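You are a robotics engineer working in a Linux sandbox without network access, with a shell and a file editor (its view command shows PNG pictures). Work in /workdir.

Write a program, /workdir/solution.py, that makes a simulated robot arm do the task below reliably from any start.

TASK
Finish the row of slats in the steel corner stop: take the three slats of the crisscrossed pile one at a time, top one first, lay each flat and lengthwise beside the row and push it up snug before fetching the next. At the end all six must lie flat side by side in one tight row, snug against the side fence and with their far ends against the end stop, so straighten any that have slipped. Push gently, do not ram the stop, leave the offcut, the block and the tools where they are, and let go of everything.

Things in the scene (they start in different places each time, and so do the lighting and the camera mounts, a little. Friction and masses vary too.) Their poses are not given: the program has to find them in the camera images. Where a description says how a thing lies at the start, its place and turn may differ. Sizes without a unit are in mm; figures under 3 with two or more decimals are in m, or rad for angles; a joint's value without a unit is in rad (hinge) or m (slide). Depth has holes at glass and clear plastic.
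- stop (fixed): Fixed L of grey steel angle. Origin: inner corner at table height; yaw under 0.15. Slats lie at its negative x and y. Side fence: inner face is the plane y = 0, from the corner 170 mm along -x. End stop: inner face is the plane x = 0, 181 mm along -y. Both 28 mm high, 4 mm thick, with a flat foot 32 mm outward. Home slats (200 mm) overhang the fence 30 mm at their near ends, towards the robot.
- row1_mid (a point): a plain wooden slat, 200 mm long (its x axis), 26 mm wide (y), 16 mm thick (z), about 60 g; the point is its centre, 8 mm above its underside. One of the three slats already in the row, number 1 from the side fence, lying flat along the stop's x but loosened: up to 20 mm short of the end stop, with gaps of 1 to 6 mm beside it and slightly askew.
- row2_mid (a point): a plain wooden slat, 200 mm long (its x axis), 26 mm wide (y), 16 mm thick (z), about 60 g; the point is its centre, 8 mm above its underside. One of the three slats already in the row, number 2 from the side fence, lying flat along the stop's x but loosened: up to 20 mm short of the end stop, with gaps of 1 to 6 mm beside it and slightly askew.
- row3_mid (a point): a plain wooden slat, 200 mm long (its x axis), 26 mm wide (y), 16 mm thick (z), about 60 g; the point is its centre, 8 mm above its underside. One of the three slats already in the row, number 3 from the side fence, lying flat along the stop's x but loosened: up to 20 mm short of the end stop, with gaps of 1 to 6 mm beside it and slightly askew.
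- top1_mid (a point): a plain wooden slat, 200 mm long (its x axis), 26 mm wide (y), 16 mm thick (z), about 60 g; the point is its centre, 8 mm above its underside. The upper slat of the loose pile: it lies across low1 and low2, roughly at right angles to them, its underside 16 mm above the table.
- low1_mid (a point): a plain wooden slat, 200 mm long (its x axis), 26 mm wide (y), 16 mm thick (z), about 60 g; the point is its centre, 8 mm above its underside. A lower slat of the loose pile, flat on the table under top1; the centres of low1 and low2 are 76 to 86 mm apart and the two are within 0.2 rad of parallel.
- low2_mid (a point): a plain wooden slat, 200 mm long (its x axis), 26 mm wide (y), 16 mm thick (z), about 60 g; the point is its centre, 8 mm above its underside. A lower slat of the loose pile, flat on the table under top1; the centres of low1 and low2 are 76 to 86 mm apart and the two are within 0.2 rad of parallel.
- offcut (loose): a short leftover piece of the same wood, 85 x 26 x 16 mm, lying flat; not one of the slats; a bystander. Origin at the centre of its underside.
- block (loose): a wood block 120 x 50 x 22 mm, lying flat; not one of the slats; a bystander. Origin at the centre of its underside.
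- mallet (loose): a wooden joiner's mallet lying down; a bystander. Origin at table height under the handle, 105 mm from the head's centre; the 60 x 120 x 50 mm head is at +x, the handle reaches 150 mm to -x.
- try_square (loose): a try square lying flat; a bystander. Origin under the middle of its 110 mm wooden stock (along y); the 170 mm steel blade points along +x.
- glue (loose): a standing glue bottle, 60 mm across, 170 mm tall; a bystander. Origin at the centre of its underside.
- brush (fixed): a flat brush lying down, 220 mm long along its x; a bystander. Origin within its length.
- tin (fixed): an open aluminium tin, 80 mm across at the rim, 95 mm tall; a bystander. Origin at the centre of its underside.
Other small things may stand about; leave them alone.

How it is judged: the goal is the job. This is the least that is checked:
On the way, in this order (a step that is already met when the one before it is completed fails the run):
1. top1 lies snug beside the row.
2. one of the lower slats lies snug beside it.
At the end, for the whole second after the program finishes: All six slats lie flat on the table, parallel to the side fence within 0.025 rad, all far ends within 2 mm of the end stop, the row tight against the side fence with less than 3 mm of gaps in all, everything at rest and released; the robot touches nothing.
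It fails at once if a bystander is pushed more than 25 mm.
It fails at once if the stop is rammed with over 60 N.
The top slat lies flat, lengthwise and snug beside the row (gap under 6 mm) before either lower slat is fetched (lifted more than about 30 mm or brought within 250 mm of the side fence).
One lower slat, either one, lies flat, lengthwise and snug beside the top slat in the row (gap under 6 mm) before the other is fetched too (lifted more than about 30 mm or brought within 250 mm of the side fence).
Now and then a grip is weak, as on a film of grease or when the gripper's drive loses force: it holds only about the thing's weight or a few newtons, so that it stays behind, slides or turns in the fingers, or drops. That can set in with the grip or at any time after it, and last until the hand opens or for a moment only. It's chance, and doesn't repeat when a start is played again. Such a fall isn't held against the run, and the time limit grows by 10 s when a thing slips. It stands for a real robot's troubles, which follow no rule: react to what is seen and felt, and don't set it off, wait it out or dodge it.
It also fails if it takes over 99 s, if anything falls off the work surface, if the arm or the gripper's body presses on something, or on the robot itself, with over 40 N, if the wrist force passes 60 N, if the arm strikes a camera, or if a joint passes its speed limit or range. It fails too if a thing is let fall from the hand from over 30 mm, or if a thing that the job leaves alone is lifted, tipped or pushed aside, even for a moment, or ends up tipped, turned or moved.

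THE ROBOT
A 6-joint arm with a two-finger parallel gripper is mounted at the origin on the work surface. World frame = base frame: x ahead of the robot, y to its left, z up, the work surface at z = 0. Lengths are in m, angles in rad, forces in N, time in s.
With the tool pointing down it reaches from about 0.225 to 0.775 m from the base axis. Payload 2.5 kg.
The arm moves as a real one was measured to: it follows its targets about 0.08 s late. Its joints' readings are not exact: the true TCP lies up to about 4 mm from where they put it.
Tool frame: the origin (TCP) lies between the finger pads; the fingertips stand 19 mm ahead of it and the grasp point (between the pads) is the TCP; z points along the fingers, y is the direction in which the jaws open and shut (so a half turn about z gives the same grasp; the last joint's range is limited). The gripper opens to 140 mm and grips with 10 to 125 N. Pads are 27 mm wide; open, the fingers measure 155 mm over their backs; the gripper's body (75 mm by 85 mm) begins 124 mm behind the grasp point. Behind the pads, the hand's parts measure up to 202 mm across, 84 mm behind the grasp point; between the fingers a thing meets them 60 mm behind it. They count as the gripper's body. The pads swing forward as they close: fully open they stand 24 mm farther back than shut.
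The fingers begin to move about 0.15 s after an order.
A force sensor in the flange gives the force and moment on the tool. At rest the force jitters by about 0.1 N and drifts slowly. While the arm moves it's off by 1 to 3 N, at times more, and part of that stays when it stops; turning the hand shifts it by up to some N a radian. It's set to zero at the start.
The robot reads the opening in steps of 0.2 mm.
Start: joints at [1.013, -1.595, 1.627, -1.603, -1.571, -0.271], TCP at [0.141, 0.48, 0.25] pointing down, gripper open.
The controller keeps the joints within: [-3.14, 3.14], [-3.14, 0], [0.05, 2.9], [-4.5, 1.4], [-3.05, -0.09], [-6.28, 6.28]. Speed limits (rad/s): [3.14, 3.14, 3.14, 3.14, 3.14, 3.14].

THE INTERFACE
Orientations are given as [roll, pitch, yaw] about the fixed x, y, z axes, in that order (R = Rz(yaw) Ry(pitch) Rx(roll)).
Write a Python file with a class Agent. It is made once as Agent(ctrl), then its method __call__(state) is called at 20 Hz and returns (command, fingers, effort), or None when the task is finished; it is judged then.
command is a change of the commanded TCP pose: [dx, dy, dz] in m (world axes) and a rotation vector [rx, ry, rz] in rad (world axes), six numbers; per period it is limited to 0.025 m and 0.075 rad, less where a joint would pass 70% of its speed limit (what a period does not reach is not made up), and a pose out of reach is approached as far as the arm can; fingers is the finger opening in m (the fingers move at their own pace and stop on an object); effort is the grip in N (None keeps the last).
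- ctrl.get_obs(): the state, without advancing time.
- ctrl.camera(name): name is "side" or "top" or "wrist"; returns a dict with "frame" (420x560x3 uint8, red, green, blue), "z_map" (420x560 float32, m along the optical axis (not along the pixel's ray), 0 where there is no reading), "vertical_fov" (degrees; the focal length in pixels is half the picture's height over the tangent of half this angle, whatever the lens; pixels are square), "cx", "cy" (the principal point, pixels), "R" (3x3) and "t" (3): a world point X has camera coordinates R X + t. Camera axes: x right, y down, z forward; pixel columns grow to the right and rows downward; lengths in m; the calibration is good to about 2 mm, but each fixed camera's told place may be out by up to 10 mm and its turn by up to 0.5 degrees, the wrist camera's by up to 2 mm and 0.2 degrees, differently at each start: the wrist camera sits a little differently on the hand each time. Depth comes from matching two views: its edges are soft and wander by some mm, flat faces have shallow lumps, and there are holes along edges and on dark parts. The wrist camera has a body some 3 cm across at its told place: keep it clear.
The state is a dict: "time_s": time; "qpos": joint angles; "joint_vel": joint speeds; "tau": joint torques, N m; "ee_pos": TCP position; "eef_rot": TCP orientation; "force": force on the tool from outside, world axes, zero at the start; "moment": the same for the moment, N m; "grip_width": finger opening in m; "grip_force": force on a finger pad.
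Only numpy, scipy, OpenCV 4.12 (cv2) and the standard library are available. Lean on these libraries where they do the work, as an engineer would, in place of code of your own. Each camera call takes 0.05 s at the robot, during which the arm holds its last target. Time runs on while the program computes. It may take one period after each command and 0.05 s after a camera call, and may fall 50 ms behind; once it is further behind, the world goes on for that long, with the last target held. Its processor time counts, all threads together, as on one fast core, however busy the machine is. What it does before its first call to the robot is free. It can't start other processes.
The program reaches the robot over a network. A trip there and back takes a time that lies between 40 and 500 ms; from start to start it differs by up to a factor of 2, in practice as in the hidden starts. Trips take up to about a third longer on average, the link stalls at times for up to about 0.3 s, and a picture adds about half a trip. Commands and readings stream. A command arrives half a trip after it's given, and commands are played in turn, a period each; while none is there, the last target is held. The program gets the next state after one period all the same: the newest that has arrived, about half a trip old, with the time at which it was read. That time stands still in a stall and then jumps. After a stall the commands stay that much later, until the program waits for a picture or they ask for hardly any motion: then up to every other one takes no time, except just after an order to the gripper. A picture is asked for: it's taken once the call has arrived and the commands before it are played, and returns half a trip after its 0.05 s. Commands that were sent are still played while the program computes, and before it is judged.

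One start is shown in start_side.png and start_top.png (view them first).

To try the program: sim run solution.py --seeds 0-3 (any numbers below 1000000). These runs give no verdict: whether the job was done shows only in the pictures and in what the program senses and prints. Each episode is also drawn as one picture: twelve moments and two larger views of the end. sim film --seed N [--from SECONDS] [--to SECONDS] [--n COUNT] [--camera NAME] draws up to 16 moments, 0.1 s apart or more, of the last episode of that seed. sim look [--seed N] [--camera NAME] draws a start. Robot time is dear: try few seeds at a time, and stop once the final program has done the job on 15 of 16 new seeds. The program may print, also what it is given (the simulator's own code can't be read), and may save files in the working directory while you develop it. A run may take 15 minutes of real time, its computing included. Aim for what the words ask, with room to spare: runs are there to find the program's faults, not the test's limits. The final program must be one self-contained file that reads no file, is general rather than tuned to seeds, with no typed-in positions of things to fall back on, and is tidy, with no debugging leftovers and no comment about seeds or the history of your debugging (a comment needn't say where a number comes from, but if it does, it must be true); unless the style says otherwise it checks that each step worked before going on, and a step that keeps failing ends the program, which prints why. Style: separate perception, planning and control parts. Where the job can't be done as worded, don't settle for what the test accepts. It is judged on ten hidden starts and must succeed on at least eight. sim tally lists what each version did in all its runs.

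View /workdir/start_side.png

View /workdir/start_top.png

```bash
cd /workdir; ls -la; sim --help; nproc; python3 -c "import numpy,scipy,cv2;print(numpy.__version__,scipy.__version__,cv2.__version__)"; python3 -c "import matplotlib"
```

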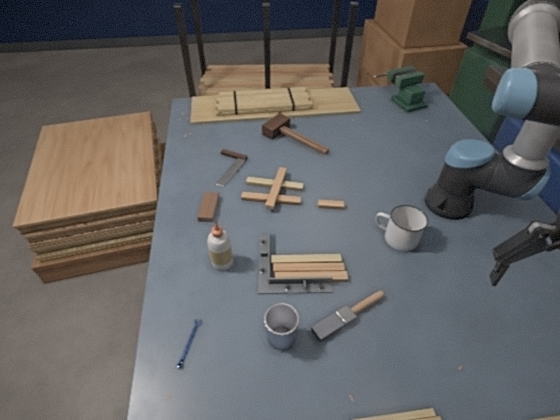

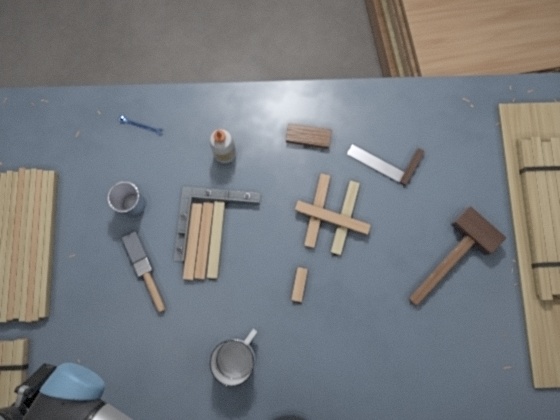

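```text
total 624
drwxr-xr-x  3 agent agent   4096 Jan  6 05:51 .
drwxr-xr-x 23 root  root    4096 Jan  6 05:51 ..
drwxr-xr-x  2 agent agent   4096 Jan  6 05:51 pics
-rw-r--r--  1 agent agent 329461 Jan  1  1970 start_side.png
-rw-r--r--  1 agent agent 293029 Jan  1  1970 start_top.png
usage: sim [-h] {run,look,film,tally} ...

positional arguments:
  {run,look,film,tally}

options:
  -h, --help            show this help message and exit
4
2.3.5 1.16.1 4.12.0
Traceback (most recent call last):
  File "<string>", line 1, in <module>
    import matplotlib
ModuleNotFoundError: No module named 'matplotlib'
```

```bash
cd /workdir; for c in run look film tally; do sim $c --help; done; sim tally; ls pics; for s in 1 2 3; do sim look --seed $s --camera top; done; sim look --seed 1 --camera wrist
```

```text
usage: sim run [-h] [--seeds SEEDS] [--film] program

positional arguments:
  program

options:
  -h, --help     show this help message and exit
  --seeds SEEDS
  --film
usage: sim look [-h] [--seed SEED] [--camera CAMERA]

options:
  -h, --help       show this help message and exit
  --seed SEED
  --camera CAMERA
usage: sim film [-h] [--seed SEED] [--from START] [--to STOP] [--n N]
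                [--camera CAMERA]

options:
  -h, --help       show this help message and exit
  --seed SEED
  --from START
  --to STOP
  --n N
  --camera CAMERA
usage: sim tally [-h] [program]

positional arguments:
  program

options:
  -h, --help  show this help message and exit
no runs yet
picture: /workdir/pics/look_1.png
picture: /workdir/pics/look_2.png
picture: /workdir/pics/look_3.png
picture: /workdir/pics/look_4.png
```

View /workdir/pics/look_1.png

View /workdir/pics/look_2.png

View /workdir/pics/look_3.png

View /workdir/pics/look_4.png

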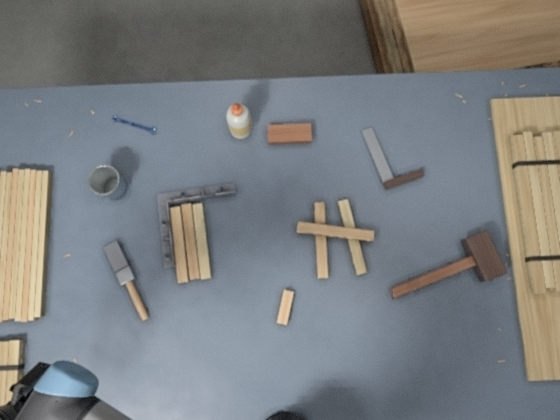

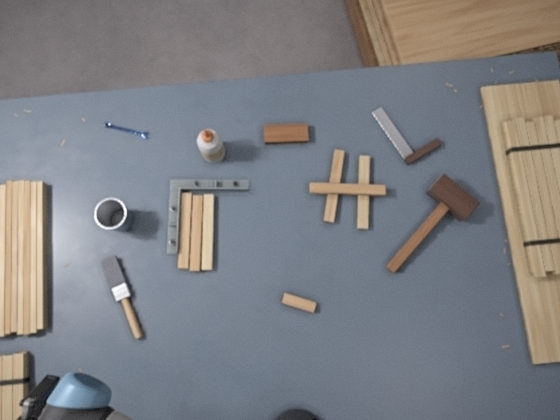

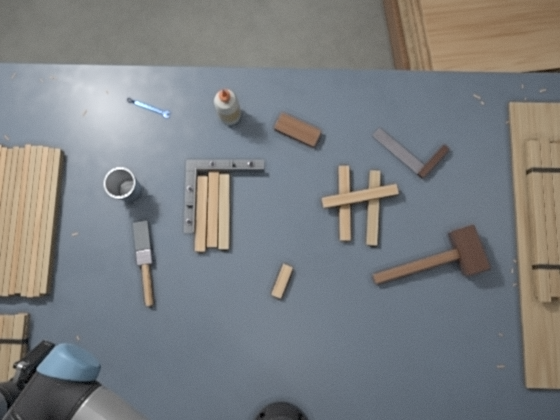

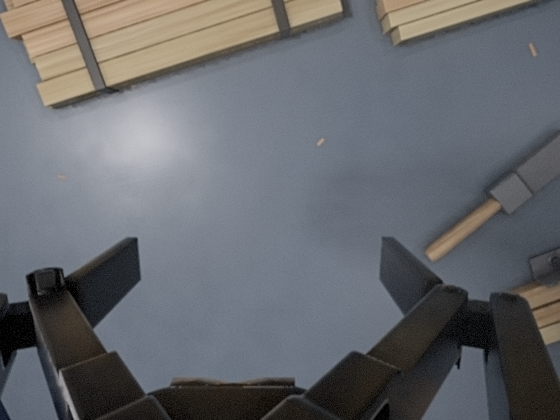

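```bash
cd /workdir; mkdir -p dev; cat > dev/probe.py <<'E'
import numpy as np, pickle, time
from scipy.spatial.transform import Rotation as Ro
class Agent:
    def __init__(s,ctrl):
        s.c=ctrl; s.g=s.run(); s.log=[]; s.pics=[]
    def __call__(s,st):
        s.st=st; s.log.append(st)
        return next(s.g,None)
    def snap(s,n):
        d=s.c.camera(n); s.pics.append((n,d,s.c.get_obs()))
    def go(s,p,yaw,f,n):
        R=Ro.from_euler('xyz',[np.pi,0,yaw]); dp=np.array(p)-s.p; dr=(R*s.R.inv()).as_rotvec()
        u=np.diff((1-np.cos(np.linspace(0,np.pi,n+1)))/2)
        for k in u: yield np.r_[dp*k,dr*k],f,40
        s.p=np.array(p); s.R=R
        for k in range(14): yield np.zeros(6),f,40
        print(s.st['time_s'],s.st['ee_pos'],s.st['eef_rot'],s.st['qpos'],s.st['force'],s.st['grip_width'])
    def run(s):
        print(s.st)
        s.p=np.array(s.st['ee_pos']); s.R=Ro.from_euler('xyz',s.st['eef_rot'])
        for n in('top','side','wrist'):
            s.snap(n); print(n,s.c.get_obs()['time_s'],{k:v for k,v in s.pics[-1][1].items() if k not in('frame','z_map')})
        y0=s.st['eef_rot'][2]
        yaw=np.pi if y0>0 else -np.pi
        if abs(y0)<1.57: yaw=0
        yield from s.go([.45,.17,.22],yaw,.06,30); s.snap('wrist')
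        yield from s.go([.45,.17,.12],yaw,.0,20); s.snap('wrist')
        yield from s.go([.45,.17,.22],yaw,.14,15)
        yield from s.go([.45,-.15,.22],yaw,.14,25); s.snap('wrist')
        yield from s.go([.45,-.15,.12],yaw,.06,15); s.snap('wrist'); s.snap('top')
        pickle.dump((s.pics,s.log),open('/workdir/dev/p%d.pkl'%(time.time()*1000),'wb'))
E
sim run dev/probe.py --seeds 0-1; ls dev
```

```text
seed 0: ran (11.96 s)
  peaks (forces smoothed over 0.04 s; joint_speed as a share of its limit): {'wrist_N': 1.39, 'joint_speed': 0.34}
  printed:
    {'time_s': 0.0, 'qpos': array([ 1.012692, -1.5945  ,  1.6272  , -1.6035  , -1.5708  , -0.271308]), 'joint_vel': array([ 0.00107744, -0.00065179, -0.00224003, -0.00092128, -0.00226073,
            0.00032798]), 'tau': array([ 4.31803521e-02, -2.25801847e+01, -2.37049449e+01, -2.69986226e+00,
            2.64863046e-03,  2.12683217e-02]), 'ee_pos': array([0.14144217, 0.47958578, 0.25019886]), 'eef_rot': array([ 3.14158813e+00, -2.55445470e-06,  1.28400000e+00]), 'force': array([0., 0., 0.]), 'moment': array([-4.76335004e-05, -6.70218568e-04,  4.05422182e-04]), 'grip_force': 0.0, 'grip_width': 0.14007}
    top 0.1583 {'vertical_fov': 44.70157132546193, 'cx': 276.42947254337, 'cy': 205.27185472044695, 'R': array([[-0.02686545, -0.99963591, -0.00250701],
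           [-0.97980277,  0.0268294 , -0.19815831],
           [ 0.19815343, -0.00286724, -0.98016682]]), 't': array([0.00936889, 0.58563384, 1.23264959])}
    side 0.4 {'vertical_fov': 58.56816876146319, 'cx': 277.0188049765985, 'cy': 208.64214277339917, 'R': array([[-0.99648312,  0.0817115 ,  0.01856404],
           [ 0.04370011,  0.69580207, -0.71690291],
           [-0.07149611, -0.71357039, -0.69692582]]), 't': array([0.58366841, 0.00778475, 1.2101339 ])}
    wrist 0.6167 {'vertical_fov': 60.664160116646514, 'cx': 279.6629079060072, 'cy': 211.91127793949087, 'R': array([[ 9.59032206e-01, -2.83297048e-01, -9.88720186e-05],
           [-2.77043066e-01, -9.37933708e-01,  2.08632449e-01],
           [-5.91976923e-02, -2.00057846e-01, -9.77994116e-01]]), 't': array([-0.01101579,  0.46058553,  0.56559456])}
    2.8167 [0.44999818 0.17000125 0.21999899] [ 3.14158928e+00 -3.95133355e-06 -8.48210391e-14] [ 0.078912 -1.636068  1.744008 -1.67874  -1.5708    0.078912] [ 6.70488783 -7.36145957 -0.88064173] 0.06003
    4.8 [0.44999349 0.17000088 0.11999512] [ 3.14158834e+00  8.01132322e-06 -2.00528483e-12] [ 0.078912 -1.577712  1.951476 -1.944552 -1.5708    0.078912] [ 6.89480402 -7.21959216 -0.64050853] 0.0
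    6.475 [0.44999634 0.16999555 0.21999779] [ 3.14158834e+00  8.01132322e-06 -1.20000020e-05] [ 0.0789   -1.636068  1.744008 -1.678728 -1.5708    0.078912] [ 6.60803759 -6.72310353 -0.38492748] 0.14007
    8.4167 [ 0.44999486 -0.14999871  0.21999928] [ 3.14158754e+00 -9.15885655e-07  1.19999956e-05] [-0.608148 -1.652676  1.759284 -1.677408 -1.5708   -0.60816 ] [ 6.81111418 -6.93451078 -0.21232861] 0.14007
    10.125 [ 0.45000006 -0.14999758  0.11999923] [-3.14158792e+00 -7.77212890e-06 -3.10929060e-12] [-0.608148 -1.594236  1.9677   -1.944264 -1.570788 -0.608148] [ 6.37061277 -7.62395822  0.07737405] 0.06003
seed 1: ran (11.35 s)
  peaks (forces smoothed over 0.04 s; joint_speed as a share of its limit): {'wrist_N': 1.64, 'joint_speed': 0.34}
  printed:
    {'time_s': 0.0, 'qpos': array([ 1.012704, -1.5945  ,  1.6272  , -1.6035  , -1.5708  , -0.271296]), 'joint_vel': array([-0.00043545,  0.00041469, -0.00191736, -0.0001018 ,  0.00194918,
            0.0022369 ]), 'tau': array([  0.0546802 , -22.64972422, -23.6786982 ,  -2.69198683,
             0.06124931,   0.04943981]), 'ee_pos': array([0.14143641, 0.47958748, 0.25019886]), 'eef_rot': array([ 3.14158813e+00, -2.55450898e-06,  1.28400000e+00]), 'force': array([0., 0., 0.]), 'moment': array([0.00776821, 0.00517851, 0.00292715]), 'grip_force': 0.0, 'grip_width': 0.14007}
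    top 0.1167 {'vertical_fov': 44.70157132546193, 'cx': 276.42947254337, 'cy': 205.27185472044695, 'R': array([[-0.0387095 , -0.99919184, -0.01082757],
           [-0.97812101,  0.04010527, -0.20413439],
           [ 0.20440366,  0.00268874, -0.97888299]]), 't': array([0.0353465 , 0.57351119, 1.25178763])}
    side 0.2667 {'vertical_fov': 58.56816876146319, 'cx': 277.0188049765985, 'cy': 208.64214277339917, 'R': array([[-0.99299715,  0.11724316, -0.0145153 ],
           [ 0.09237377,  0.69395984, -0.7140636 ],
           [-0.07364604, -0.71040396, -0.69993034]]), 't': array([ 0.57815545, -0.02402666,  1.23277731])}
    wrist 0.4333 {'vertical_fov': 60.664160116646514, 'cx': 279.6629079060072, 'cy': 211.91127793949087, 'R': array([[ 9.59032200e-01, -2.83297069e-01, -9.89063491e-05],
           [-2.77043092e-01, -9.37933744e-01,  2.08632254e-01],
           [-5.91976736e-02, -2.00057648e-01, -9.77994158e-01]]), 't': array([-0.0110198 ,  0.46058566,  0.56559269])}
    2.6333 [0.4500053  0.16999625 0.21999932] [ 3.14158928e+00 -3.95129308e-06 -8.50430837e-14] [ 0.0789   -1.636056  1.743996 -1.67874  -1.5708    0.0789  ] [-6.92516583  0.15079897 -0.58008858] 0.06003
    4.4833 [0.45000061 0.16999588 0.11999516] [ 3.14158834e+00  8.01137503e-06 -2.00506278e-12] [ 0.0789   -1.5777    1.951464 -1.944552 -1.5708    0.0789  ] [-6.71764608  0.5157245   0.44797624] 0.0
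    6.1167 [0.4500053  0.16999625 0.21999932] [ 3.14158928e+00 -3.95129308e-06 -8.50430837e-14] [ 0.0789   -1.636056  1.743996 -1.67874  -1.5708    0.0789  ] [-6.80663442  0.32108796 -0.08654061] 0.14007
    8.0667 [ 0.44999944 -0.1500019   0.22000438] [ 3.14158754e+00 -9.15947015e-07 -4.40558701e-12] [-0.608148 -1.652664  1.75926  -1.677396 -1.5708   -0.608148] [-6.55243272  0.78346129  0.17015439] 0.14007
    9.6917 [ 0.45000604 -0.14999509  0.11999935] [-3.14158792e+00 -7.77212890e-06  1.19999969e-05] [-0.608136 -1.594224  1.967688 -1.944264 -1.570788 -0.608148] [-6.39110638  0.16524271  0.48566691] 0.06003
seed 0 drawn, picture: /workdir/pics/film_2_0.png
seed 1 drawn, picture: /workdir/pics/film_2_1.png
2 run
p1799214779898.pkl
p1799214781734.pkl
probe.py
```

```bash
cd /workdir/dev; mv p1799214779898.pkl p0.pkl; mv p1799214781734.pkl p1.pkl; cat > v.py <<'E'
import pickle,numpy as np,cv2,sys
from scipy.spatial.transform import Rotation as Ro
np.set_printoptions(precision=4,suppress=True,linewidth=150)
def cloud(d):
    f=210/np.tan(np.radians(d['vertical_fov'])/2); v,u=np.mgrid[:420,:560]; z=d['z_map']
    P=np.stack([(u-d['cx'])/f*z,(v-d['cy'])/f*z,z],-1); return (P-d['t'])@d['R']
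if __name__=='__main__':
  pics,log=pickle.load(open(sys.argv[1],'rb'))
  rows=[]
  for n,d,st in pics:
    if n=='side' : continue
    X=cloud(d); h=cv2.applyColorMap(np.clip((X[...,2]+.01)/.055*255,0,255).astype('u1'),cv2.COLORMAP_TURBO); h[d['z_map']==0]=0
    rows.append(np.hstack([d['frame'][...,::-1],h]))
    R=Ro.from_euler('xyz',st['eef_rot']).as_matrix(); c=-d['R'].T@d['t']
    print(n,c,R.T@(c-st['ee_pos']),(d['R']@R)[2])
  cv2.imwrite('a.png',np.vstack([rows[0],rows[2],rows[3]])); cv2.imwrite('b.png',np.vstack(rows[4:7]))
  for s in log[:50]: print(s['time_s'],s['ee_pos'],s['force'],s['moment'],s['grip_width'])
E
python3 v.py p0.pkl
```

View /workdir/dev/a.png

View /workdir/dev/b.png

```text
top [0.3065 0.009  1.3428] [-0.4047  0.2914 -1.0926] [0.0604 0.1953 0.9789]
wrist [0.1717 0.542  0.4571] [ 0.0684  0.0113 -0.2069] [-0.2086 -0.0002  0.978 ]
wrist [0.5184 0.1587 0.4269] [ 0.0684  0.0113 -0.2069] [-0.2086 -0.0002  0.978 ]
wrist [0.5184 0.1587 0.3269] [ 0.0684  0.0113 -0.2069] [-0.2086 -0.0002  0.978 ]
wrist [ 0.5184 -0.1613  0.4269] [ 0.0684  0.0113 -0.2069] [-0.2086 -0.0002  0.978 ]
wrist [ 0.5184 -0.1613  0.3269] [ 0.0684  0.0113 -0.2069] [-0.2086 -0.0002  0.978 ]
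top [0.3065 0.009  1.3428] [-0.1435 -0.1589 -1.2228] [ 0.2044 -0.0027  0.9789]
0.0 [0.1414 0.4796 0.2502] [0. 0. 0.] [0.0078 0.0052 0.0029] 0.14007
0.4833 [0.1414 0.4796 0.2502] [ 0.0363 -0.1419 -0.0385] [-0.0129 -0.0022  0.0055] 0.14007
0.5333 [0.1415 0.4796 0.2502] [-0.3652  0.4083 -0.0842] [0.0233 0.0182 0.0028] 0.14007
0.575 [0.1417 0.4794 0.2502] [0.0499 0.3738 0.4971] [0.0392 0.0326 0.0028] 0.14007
0.6333 [0.143 0.478 0.25 ] [-0.8435  1.3298 -0.3748] [0.1228 0.1058 0.0019] 0.14007
0.675 [0.1451 0.4758 0.2498] [-1.0407  1.3364 -0.7124] [0.1035 0.1012 0.0029] 0.13777
0.7333 [0.15   0.471  0.2493] [-1.765   1.8144 -1.8017] [0.1381 0.1251 0.0206] 0.12397
0.775 [0.1549 0.4661 0.2488] [-0.8128  1.7559 -1.8564] [0.1047 0.0906 0.0117] 0.11362
0.8333 [0.1635 0.4576 0.248 ] [-1.7702  0.9053  0.1235] [0.13   0.1052 0.0021] 0.0989
0.8833 [0.1724 0.4487 0.2472] [-1.7963  1.0817 -0.3928] [0.1191 0.102  0.0271] 0.08648
0.9333 [0.1827 0.4384 0.2462] [-2.6921  0.7969 -0.8355] [0.1029 0.1091 0.0108] 0.07383
0.9833 [0.1942 0.4269 0.2451] [-1.0869  0.0045  0.03  ] [0.0876 0.0816 0.0132] 0.06187
1.0333 [0.2069 0.4143 0.2439] [-2.6241 -0.8612  1.764 ] [0.0837 0.075  0.0094] 0.06003
1.0833 [0.2205 0.4007 0.2425] [-3.2462  0.2536  0.8866] [0.0633 0.0609 0.0115] 0.06003
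1.1333 [0.235  0.3862 0.2411] [-3.6157  0.2354 -0.3839] [0.0492 0.0574 0.018 ] 0.06003
1.1833 [0.2501 0.3711 0.2397] [-4.1884 -0.5191 -0.7644] [0.0392 0.0532 0.0186] 0.06003
1.2333 [0.2657 0.3555 0.2382] [-3.3234  0.2233 -0.2231] [0.0076 0.0422 0.0176] 0.06003
1.2833 [0.2816 0.3396 0.2366] [-2.5479  0.1795  0.7039] [0.0009 0.0373 0.0237] 0.06003
1.3333 [0.2977 0.3235 0.235 ] [-2.1166 -0.9844  1.0671] [-0.0209  0.013  -0.0053] 0.06003
1.3833 [0.3137 0.3074 0.2335] [-2.048   0.1966  0.9191] [-0.0271 -0.0093  0.0029] 0.06003
1.4333 [0.3296 0.2915 0.2319] [-1.0958  0.9235 -2.0235] [-0.0334 -0.0023  0.0081] 0.06003
1.4667 [0.34   0.2811 0.2309] [-3.2365  0.353  -1.3682] [-0.0368 -0.0038 -0.0073] 0.06003
1.5333 [0.36   0.2609 0.2289] [-5.0757  0.2489  0.3789] [-0.075  -0.0286  0.021 ] 0.06003
1.5833 [0.3742 0.2465 0.2275] [-5.1668  0.5128 -1.5384] [-0.0734 -0.0282 -0.0067] 0.06003
1.6333 [0.3876 0.233  0.2262] [-5.8593  0.3744 -1.0526] [-0.0849 -0.0491 -0.017 ] 0.06003
1.6833 [0.3999 0.2206 0.2249] [-5.7364 -0.7225 -0.1778] [-0.0911 -0.0371 -0.0203] 0.06003
1.7333 [0.4112 0.2092 0.2238] [-5.5476  0.0859 -0.4993] [-0.0979 -0.0592 -0.0086] 0.06003
1.7833 [0.4211 0.1991 0.2228] [-6.4023 -0.0327  0.5588] [-0.1135 -0.0687 -0.017 ] 0.06003
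1.8333 [0.4297 0.1905 0.2219] [-4.7826 -1.1809  1.6767] [-0.2271 -0.1943 -0.0325] 0.06003
1.8833 [0.4363 0.1838 0.2212] [-6.4635  0.6323  1.3352] [-0.0553 -0.0164 -0.0228] 0.06003
1.9333 [0.4417 0.1783 0.2207] [-4.7457  0.3037 -0.446 ] [-0.0714 -0.0246 -0.0186] 0.06003
1.975 [0.4453 0.1747 0.2203] [-5.798   0.1431  0.1674] [-0.1125 -0.0663 -0.0162] 0.06003
2.0333 [0.4485 0.1714 0.22  ] [-5.6021  0.2004 -0.0832] [-0.0973 -0.0602 -0.0136] 0.06003
2.0667 [0.4494 0.1705 0.22  ] [-6.357  -0.3068 -0.5716] [-0.0894 -0.0385 -0.0382] 0.06003
2.1333 [0.45   0.17   0.2199] [-6.8612  0.2629 -0.3679] [-0.0146  0.0347 -0.0247] 0.06003
2.1833 [0.45   0.1699 0.2199] [-6.8971  0.3712 -0.7691] [ 0.0029  0.057  -0.0396] 0.06003
2.225 [0.45   0.1699 0.22  ] [-6.5319  0.3504 -0.338 ] [-0.0005  0.0413 -0.0254] 0.06003
2.2833 [0.45 0.17 0.22] [-6.5859  0.3004 -0.508 ] [-0.0003  0.0605 -0.026 ] 0.06003
2.3333 [0.45 0.17 0.22] [-6.9069  0.1729 -0.4483] [ 0.0111  0.058  -0.0313] 0.06003
2.3833 [0.45 0.17 0.22] [-6.6657  0.172  -0.6809] [ 0.0089  0.0502 -0.0267] 0.06003
2.4333 [0.45 0.17 0.22] [-7.0425  0.2644 -0.6282] [ 0.0005  0.0486 -0.031 ] 0.06003
2.4833 [0.45 0.17 0.22] [-6.9461  0.5256 -0.7869] [ 0.0049  0.0451 -0.0257] 0.06003
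2.5333 [0.45 0.17 0.22] [-6.7453  0.4809 -0.4738] [ 0.0017  0.0659 -0.0338] 0.06003
2.5833 [0.45 0.17 0.22] [-7.0027  0.3429 -0.4026] [ 0.0027  0.0521 -0.0281] 0.06003
2.6333 [0.45 0.17 0.22] [-6.9252  0.1508 -0.5801] [ 0.0026  0.0487 -0.0333] 0.06003
2.8417 [0.45 0.17 0.22] [-6.9296  0.4474 -0.5503] [ 0.0007  0.0587 -0.0267] 0.06003
2.8917 [0.45 0.17 0.22] [-6.9594  0.1938 -0.2813] [ 0.0003  0.0593 -0.0298] 0.06003
2.9417 [0.45   0.17   0.2197] [-7.3972  0.3022 -0.1672] [ 0.0096  0.0619 -0.0378] 0.06003
2.9917 [0.4501 0.17   0.2189] [-7.2174  0.095  -0.115 ] [ 0.001   0.0557 -0.0214] 0.06003
3.0333 [0.4501 0.17   0.2176] [-6.1788  0.5396  0.5482] [-0.0005  0.0546 -0.0243] 0.05589
```

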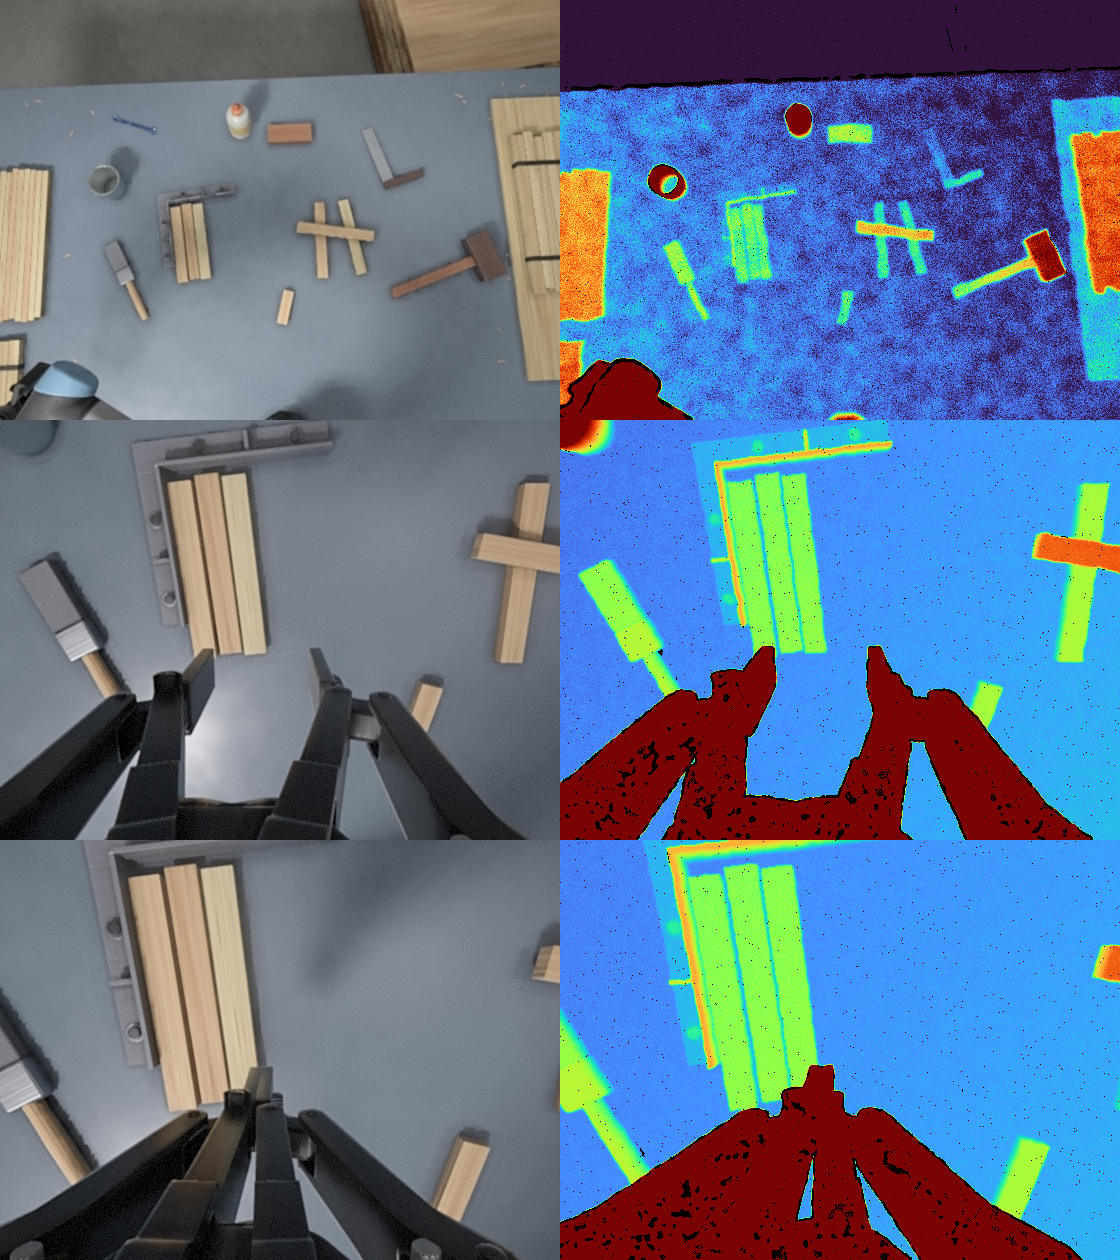

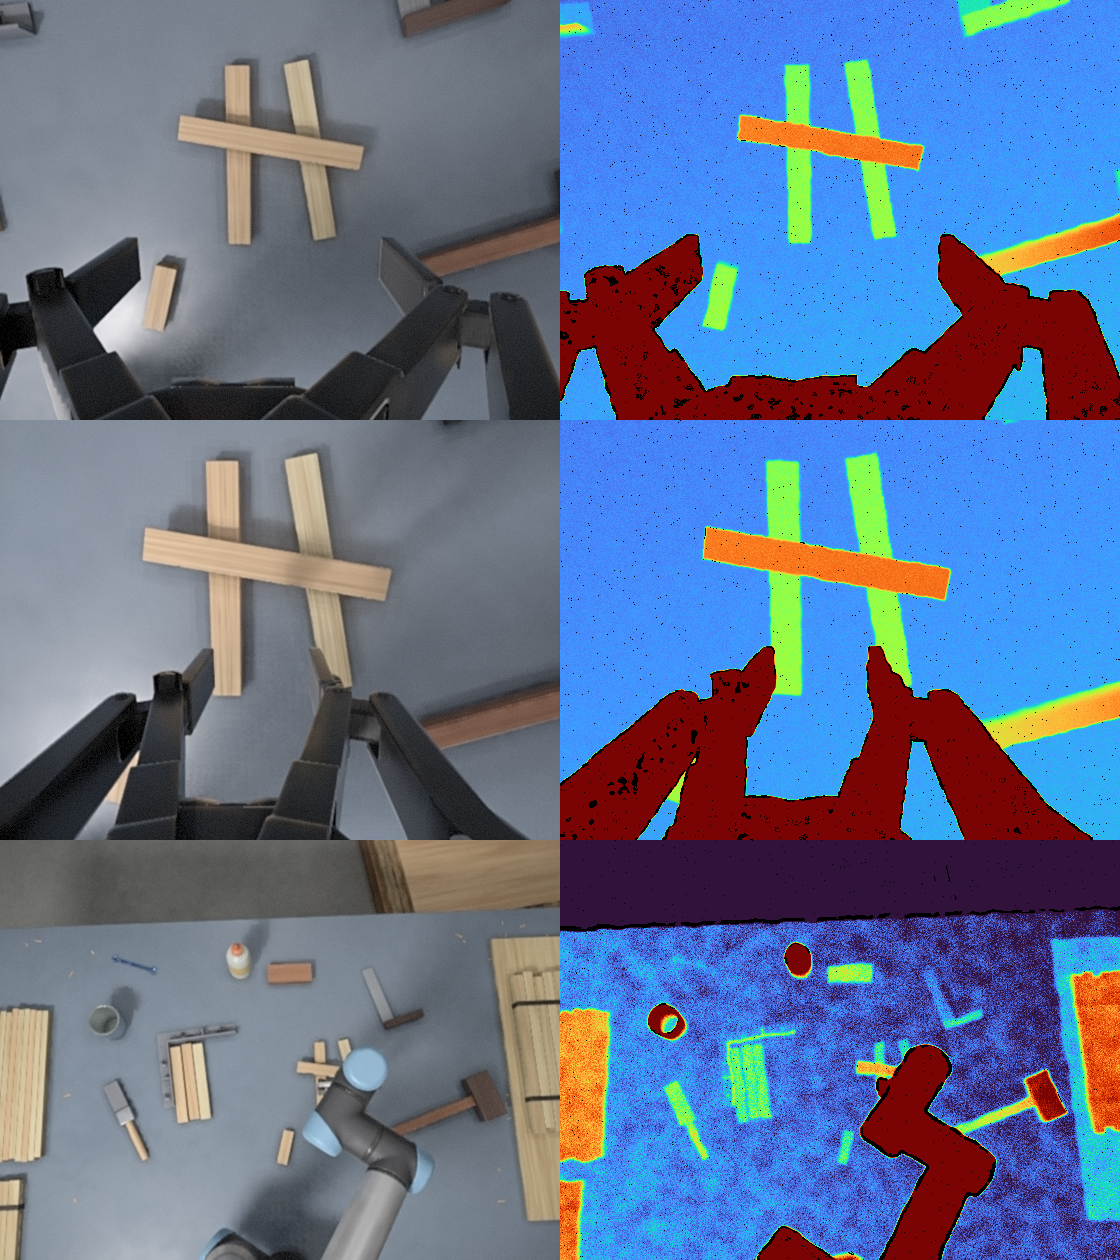

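```bash
cd /workdir/dev; cat > v2.py <<'E'
from v import *
out=[]
for fn in('p0.pkl','p1.pkl'):
  pics,log=pickle.load(open(fn,'rb'))
  for i,(n,d,st) in enumerate(pics):
    if n=='side':continue
    X=cloud(d); ok=(d['z_map']>0)&(abs(X[...,2])<.012); P=X[ok][::7]; c=-d['R'].T@d['t']; P=P-[c[0],c[1],0]
    for A in (np.c_[np.ones(len(P)),P[:,:2]],np.c_[np.ones(len(P)),P[:,:2],P[:,:2]**2,P[:,0]*P[:,1]]):
      m=np.ones(len(P),bool)
      for k in range(6):
        w=np.linalg.lstsq(A[m],P[m,2],rcond=None)[0]; r=P[:,2]-A@w; m=abs(r)<2.2*r[m].std()
      print(fn,i,n,w,r[m].std()*1e3)
  d=pics[3][1]; im=d['frame'].astype(float); ch=(im[...,0]-im[...,2])/(im[...,0]+im[...,2]+1)
  X=cloud(d)
  ys,xs=np.nonzero(X[...,2]>.03)
  def crop(a): return cv2.resize(a[0:270,110:350],None,fx=2,fy=2,interpolation=cv2.INTER_CUBIC)
  h=cv2.applyColorMap(np.clip((X[...,2]+.005)/.04*255,0,255).astype('u1'),cv2.COLORMAP_TURBO)
  out.append(np.hstack([crop(d['frame'][...,::-1]),crop(cv2.applyColorMap(np.clip((ch+.2)/.6*255,0,255).astype('u1'),cv2.COLORMAP_TURBO)),crop(h)]))
  for j in (3,4,5):
    d=pics[j][1]; X=cloud(d)-pics[j][2]['ee_pos']; m=(X[...,2]<0.0)&(X[...,2]>-.04)&(d['z_map']>0)
    m=cv2.erode(m.astype('u1'),np.ones((3,3)))>0
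    for sg in(1,-1):
      q=X[m&(X[...,1]*sg>0)]
      if len(q): print('finger',j,len(q),np.percentile(q,[2,50,98],axis=0).T.ravel()*1e3)
cv2.imwrite('a.png',np.vstack(out))
E
python3 v2.py
```

View /workdir/dev/a.png

View /workdir/pics/film_2_0.png

```text
p0.pkl 0 top [-0.003  -0.003   0.0065] 2.646949788137593
p0.pkl 0 top [-0.0032 -0.0027  0.0065 -0.0013  0.0014 -0.0005] 2.6606959677294033
p0.pkl 2 wrist [ 0.      0.003  -0.0069] 0.738719134310355
p0.pkl 2 wrist [ 0.      0.0031 -0.0069  0.0002  0.0001  0.0003] 0.7391050678492118
p0.pkl 3 wrist [ 0.0002 -0.0035 -0.006 ] 0.7250428608740888
p0.pkl 3 wrist [ 0.0002 -0.0036 -0.006  -0.0004 -0.      0.0002] 0.7255233504556171
p0.pkl 4 wrist [ 0.0005 -0.0037 -0.0061] 0.6369423728461747
p0.pkl 4 wrist [ 0.0005 -0.0037 -0.0061  0.0002 -0.0007  0.0002] 0.6366809157680066
p0.pkl 5 wrist [-0.0001 -0.0076 -0.003 ] 0.7226671996828691
p0.pkl 5 wrist [-0.0001 -0.0076 -0.003  -0.0005  0.0001 -0.0002] 0.7223459063800688
p0.pkl 6 wrist [ 0.0002 -0.0075 -0.003 ] 0.6298312247406161
p0.pkl 6 wrist [ 0.0002 -0.0075 -0.003  -0.0004  0.     -0.0001] 0.6298163719490468
p0.pkl 7 top [-0.003  -0.003   0.0062] 2.6616637336378624
p0.pkl 7 top [-0.0031 -0.0023  0.0063 -0.0018  0.0013 -0.001 ] 2.6886736104719122
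finger 3 76 [-10.3766   9.0674  12.0998  30.4117  31.0612  36.3992 -11.1218  -5.6302  -2.9055]
finger 3 19 [ 11.1979  12.0349  12.6107 -34.9507 -31.9419 -29.9039  -8.7295  -5.574   -2.6241]
finger 4 35 [ 11.1081  11.8751  12.6877   0.2342   3.2943   5.895  -12.7276  -6.9624  -2.8621]
finger 4 32 [ 11.1813  12.1915  12.6897  -5.9649  -3.1694  -0.2969 -11.6096  -7.503   -3.4277]
p1.pkl 0 top [ 0.0068 -0.0018  0.0016] 2.5155098525141817
p1.pkl 0 top [ 0.0069 -0.001   0.0015 -0.0022  0.      0.0005] 2.516540669869516
p1.pkl 2 wrist [ 0.      0.0013 -0.0062] 0.7420534451236513
p1.pkl 2 wrist [ 0.      0.0013 -0.0064  0.0005 -0.0011 -0.0001] 0.7415791485082346
p1.pkl 3 wrist [ 0.0002 -0.0033 -0.004 ] 0.7281955065151785
p1.pkl 3 wrist [ 0.0002 -0.0034 -0.004  -0.0006 -0.0001  0.0003] 0.7286598024602783
p1.pkl 4 wrist [ 0.0006 -0.0033 -0.004 ] 0.6354968444556564
p1.pkl 4 wrist [ 0.0006 -0.0034 -0.0041  0.0006 -0.0008 -0.0007] 0.636230020455383
p1.pkl 5 wrist [-0.0001 -0.0073 -0.001 ] 0.7211546857003387
p1.pkl 5 wrist [-0.0001 -0.0073 -0.0011 -0.0004 -0.0001 -0.0005] 0.7211674669183845
p1.pkl 6 wrist [ 0.0002 -0.0073 -0.0011] 0.6311767051601439
p1.pkl 6 wrist [ 0.0002 -0.0075 -0.0011 -0.0012  0.0005 -0.0006] 0.6311086840573922
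p1.pkl 7 top [ 0.0069 -0.0018  0.0015] 2.475183237490144
p1.pkl 7 top [ 0.0071 -0.0009  0.0014 -0.0027 -0.0003  0.0003] 2.471961227440412
finger 3 51 [-10.7436   5.0327  11.5     28.554   29.0892  34.0129  -8.5806  -5.4831  -2.4419]
finger 3 17 [ 11.2198  11.6754  12.0812 -36.3584 -33.9605 -31.7094  -7.6268  -5.1972  -2.1755]
finger 4 28 [ 10.7839  11.6201  12.1032   0.2248   2.6785   5.2456 -12.1895  -7.9001  -3.9545]
finger 4 43 [ 10.9584  11.583   12.0639  -7.7639  -4.7486  -0.2595 -16.1006  -6.8064  -2.2934]
```

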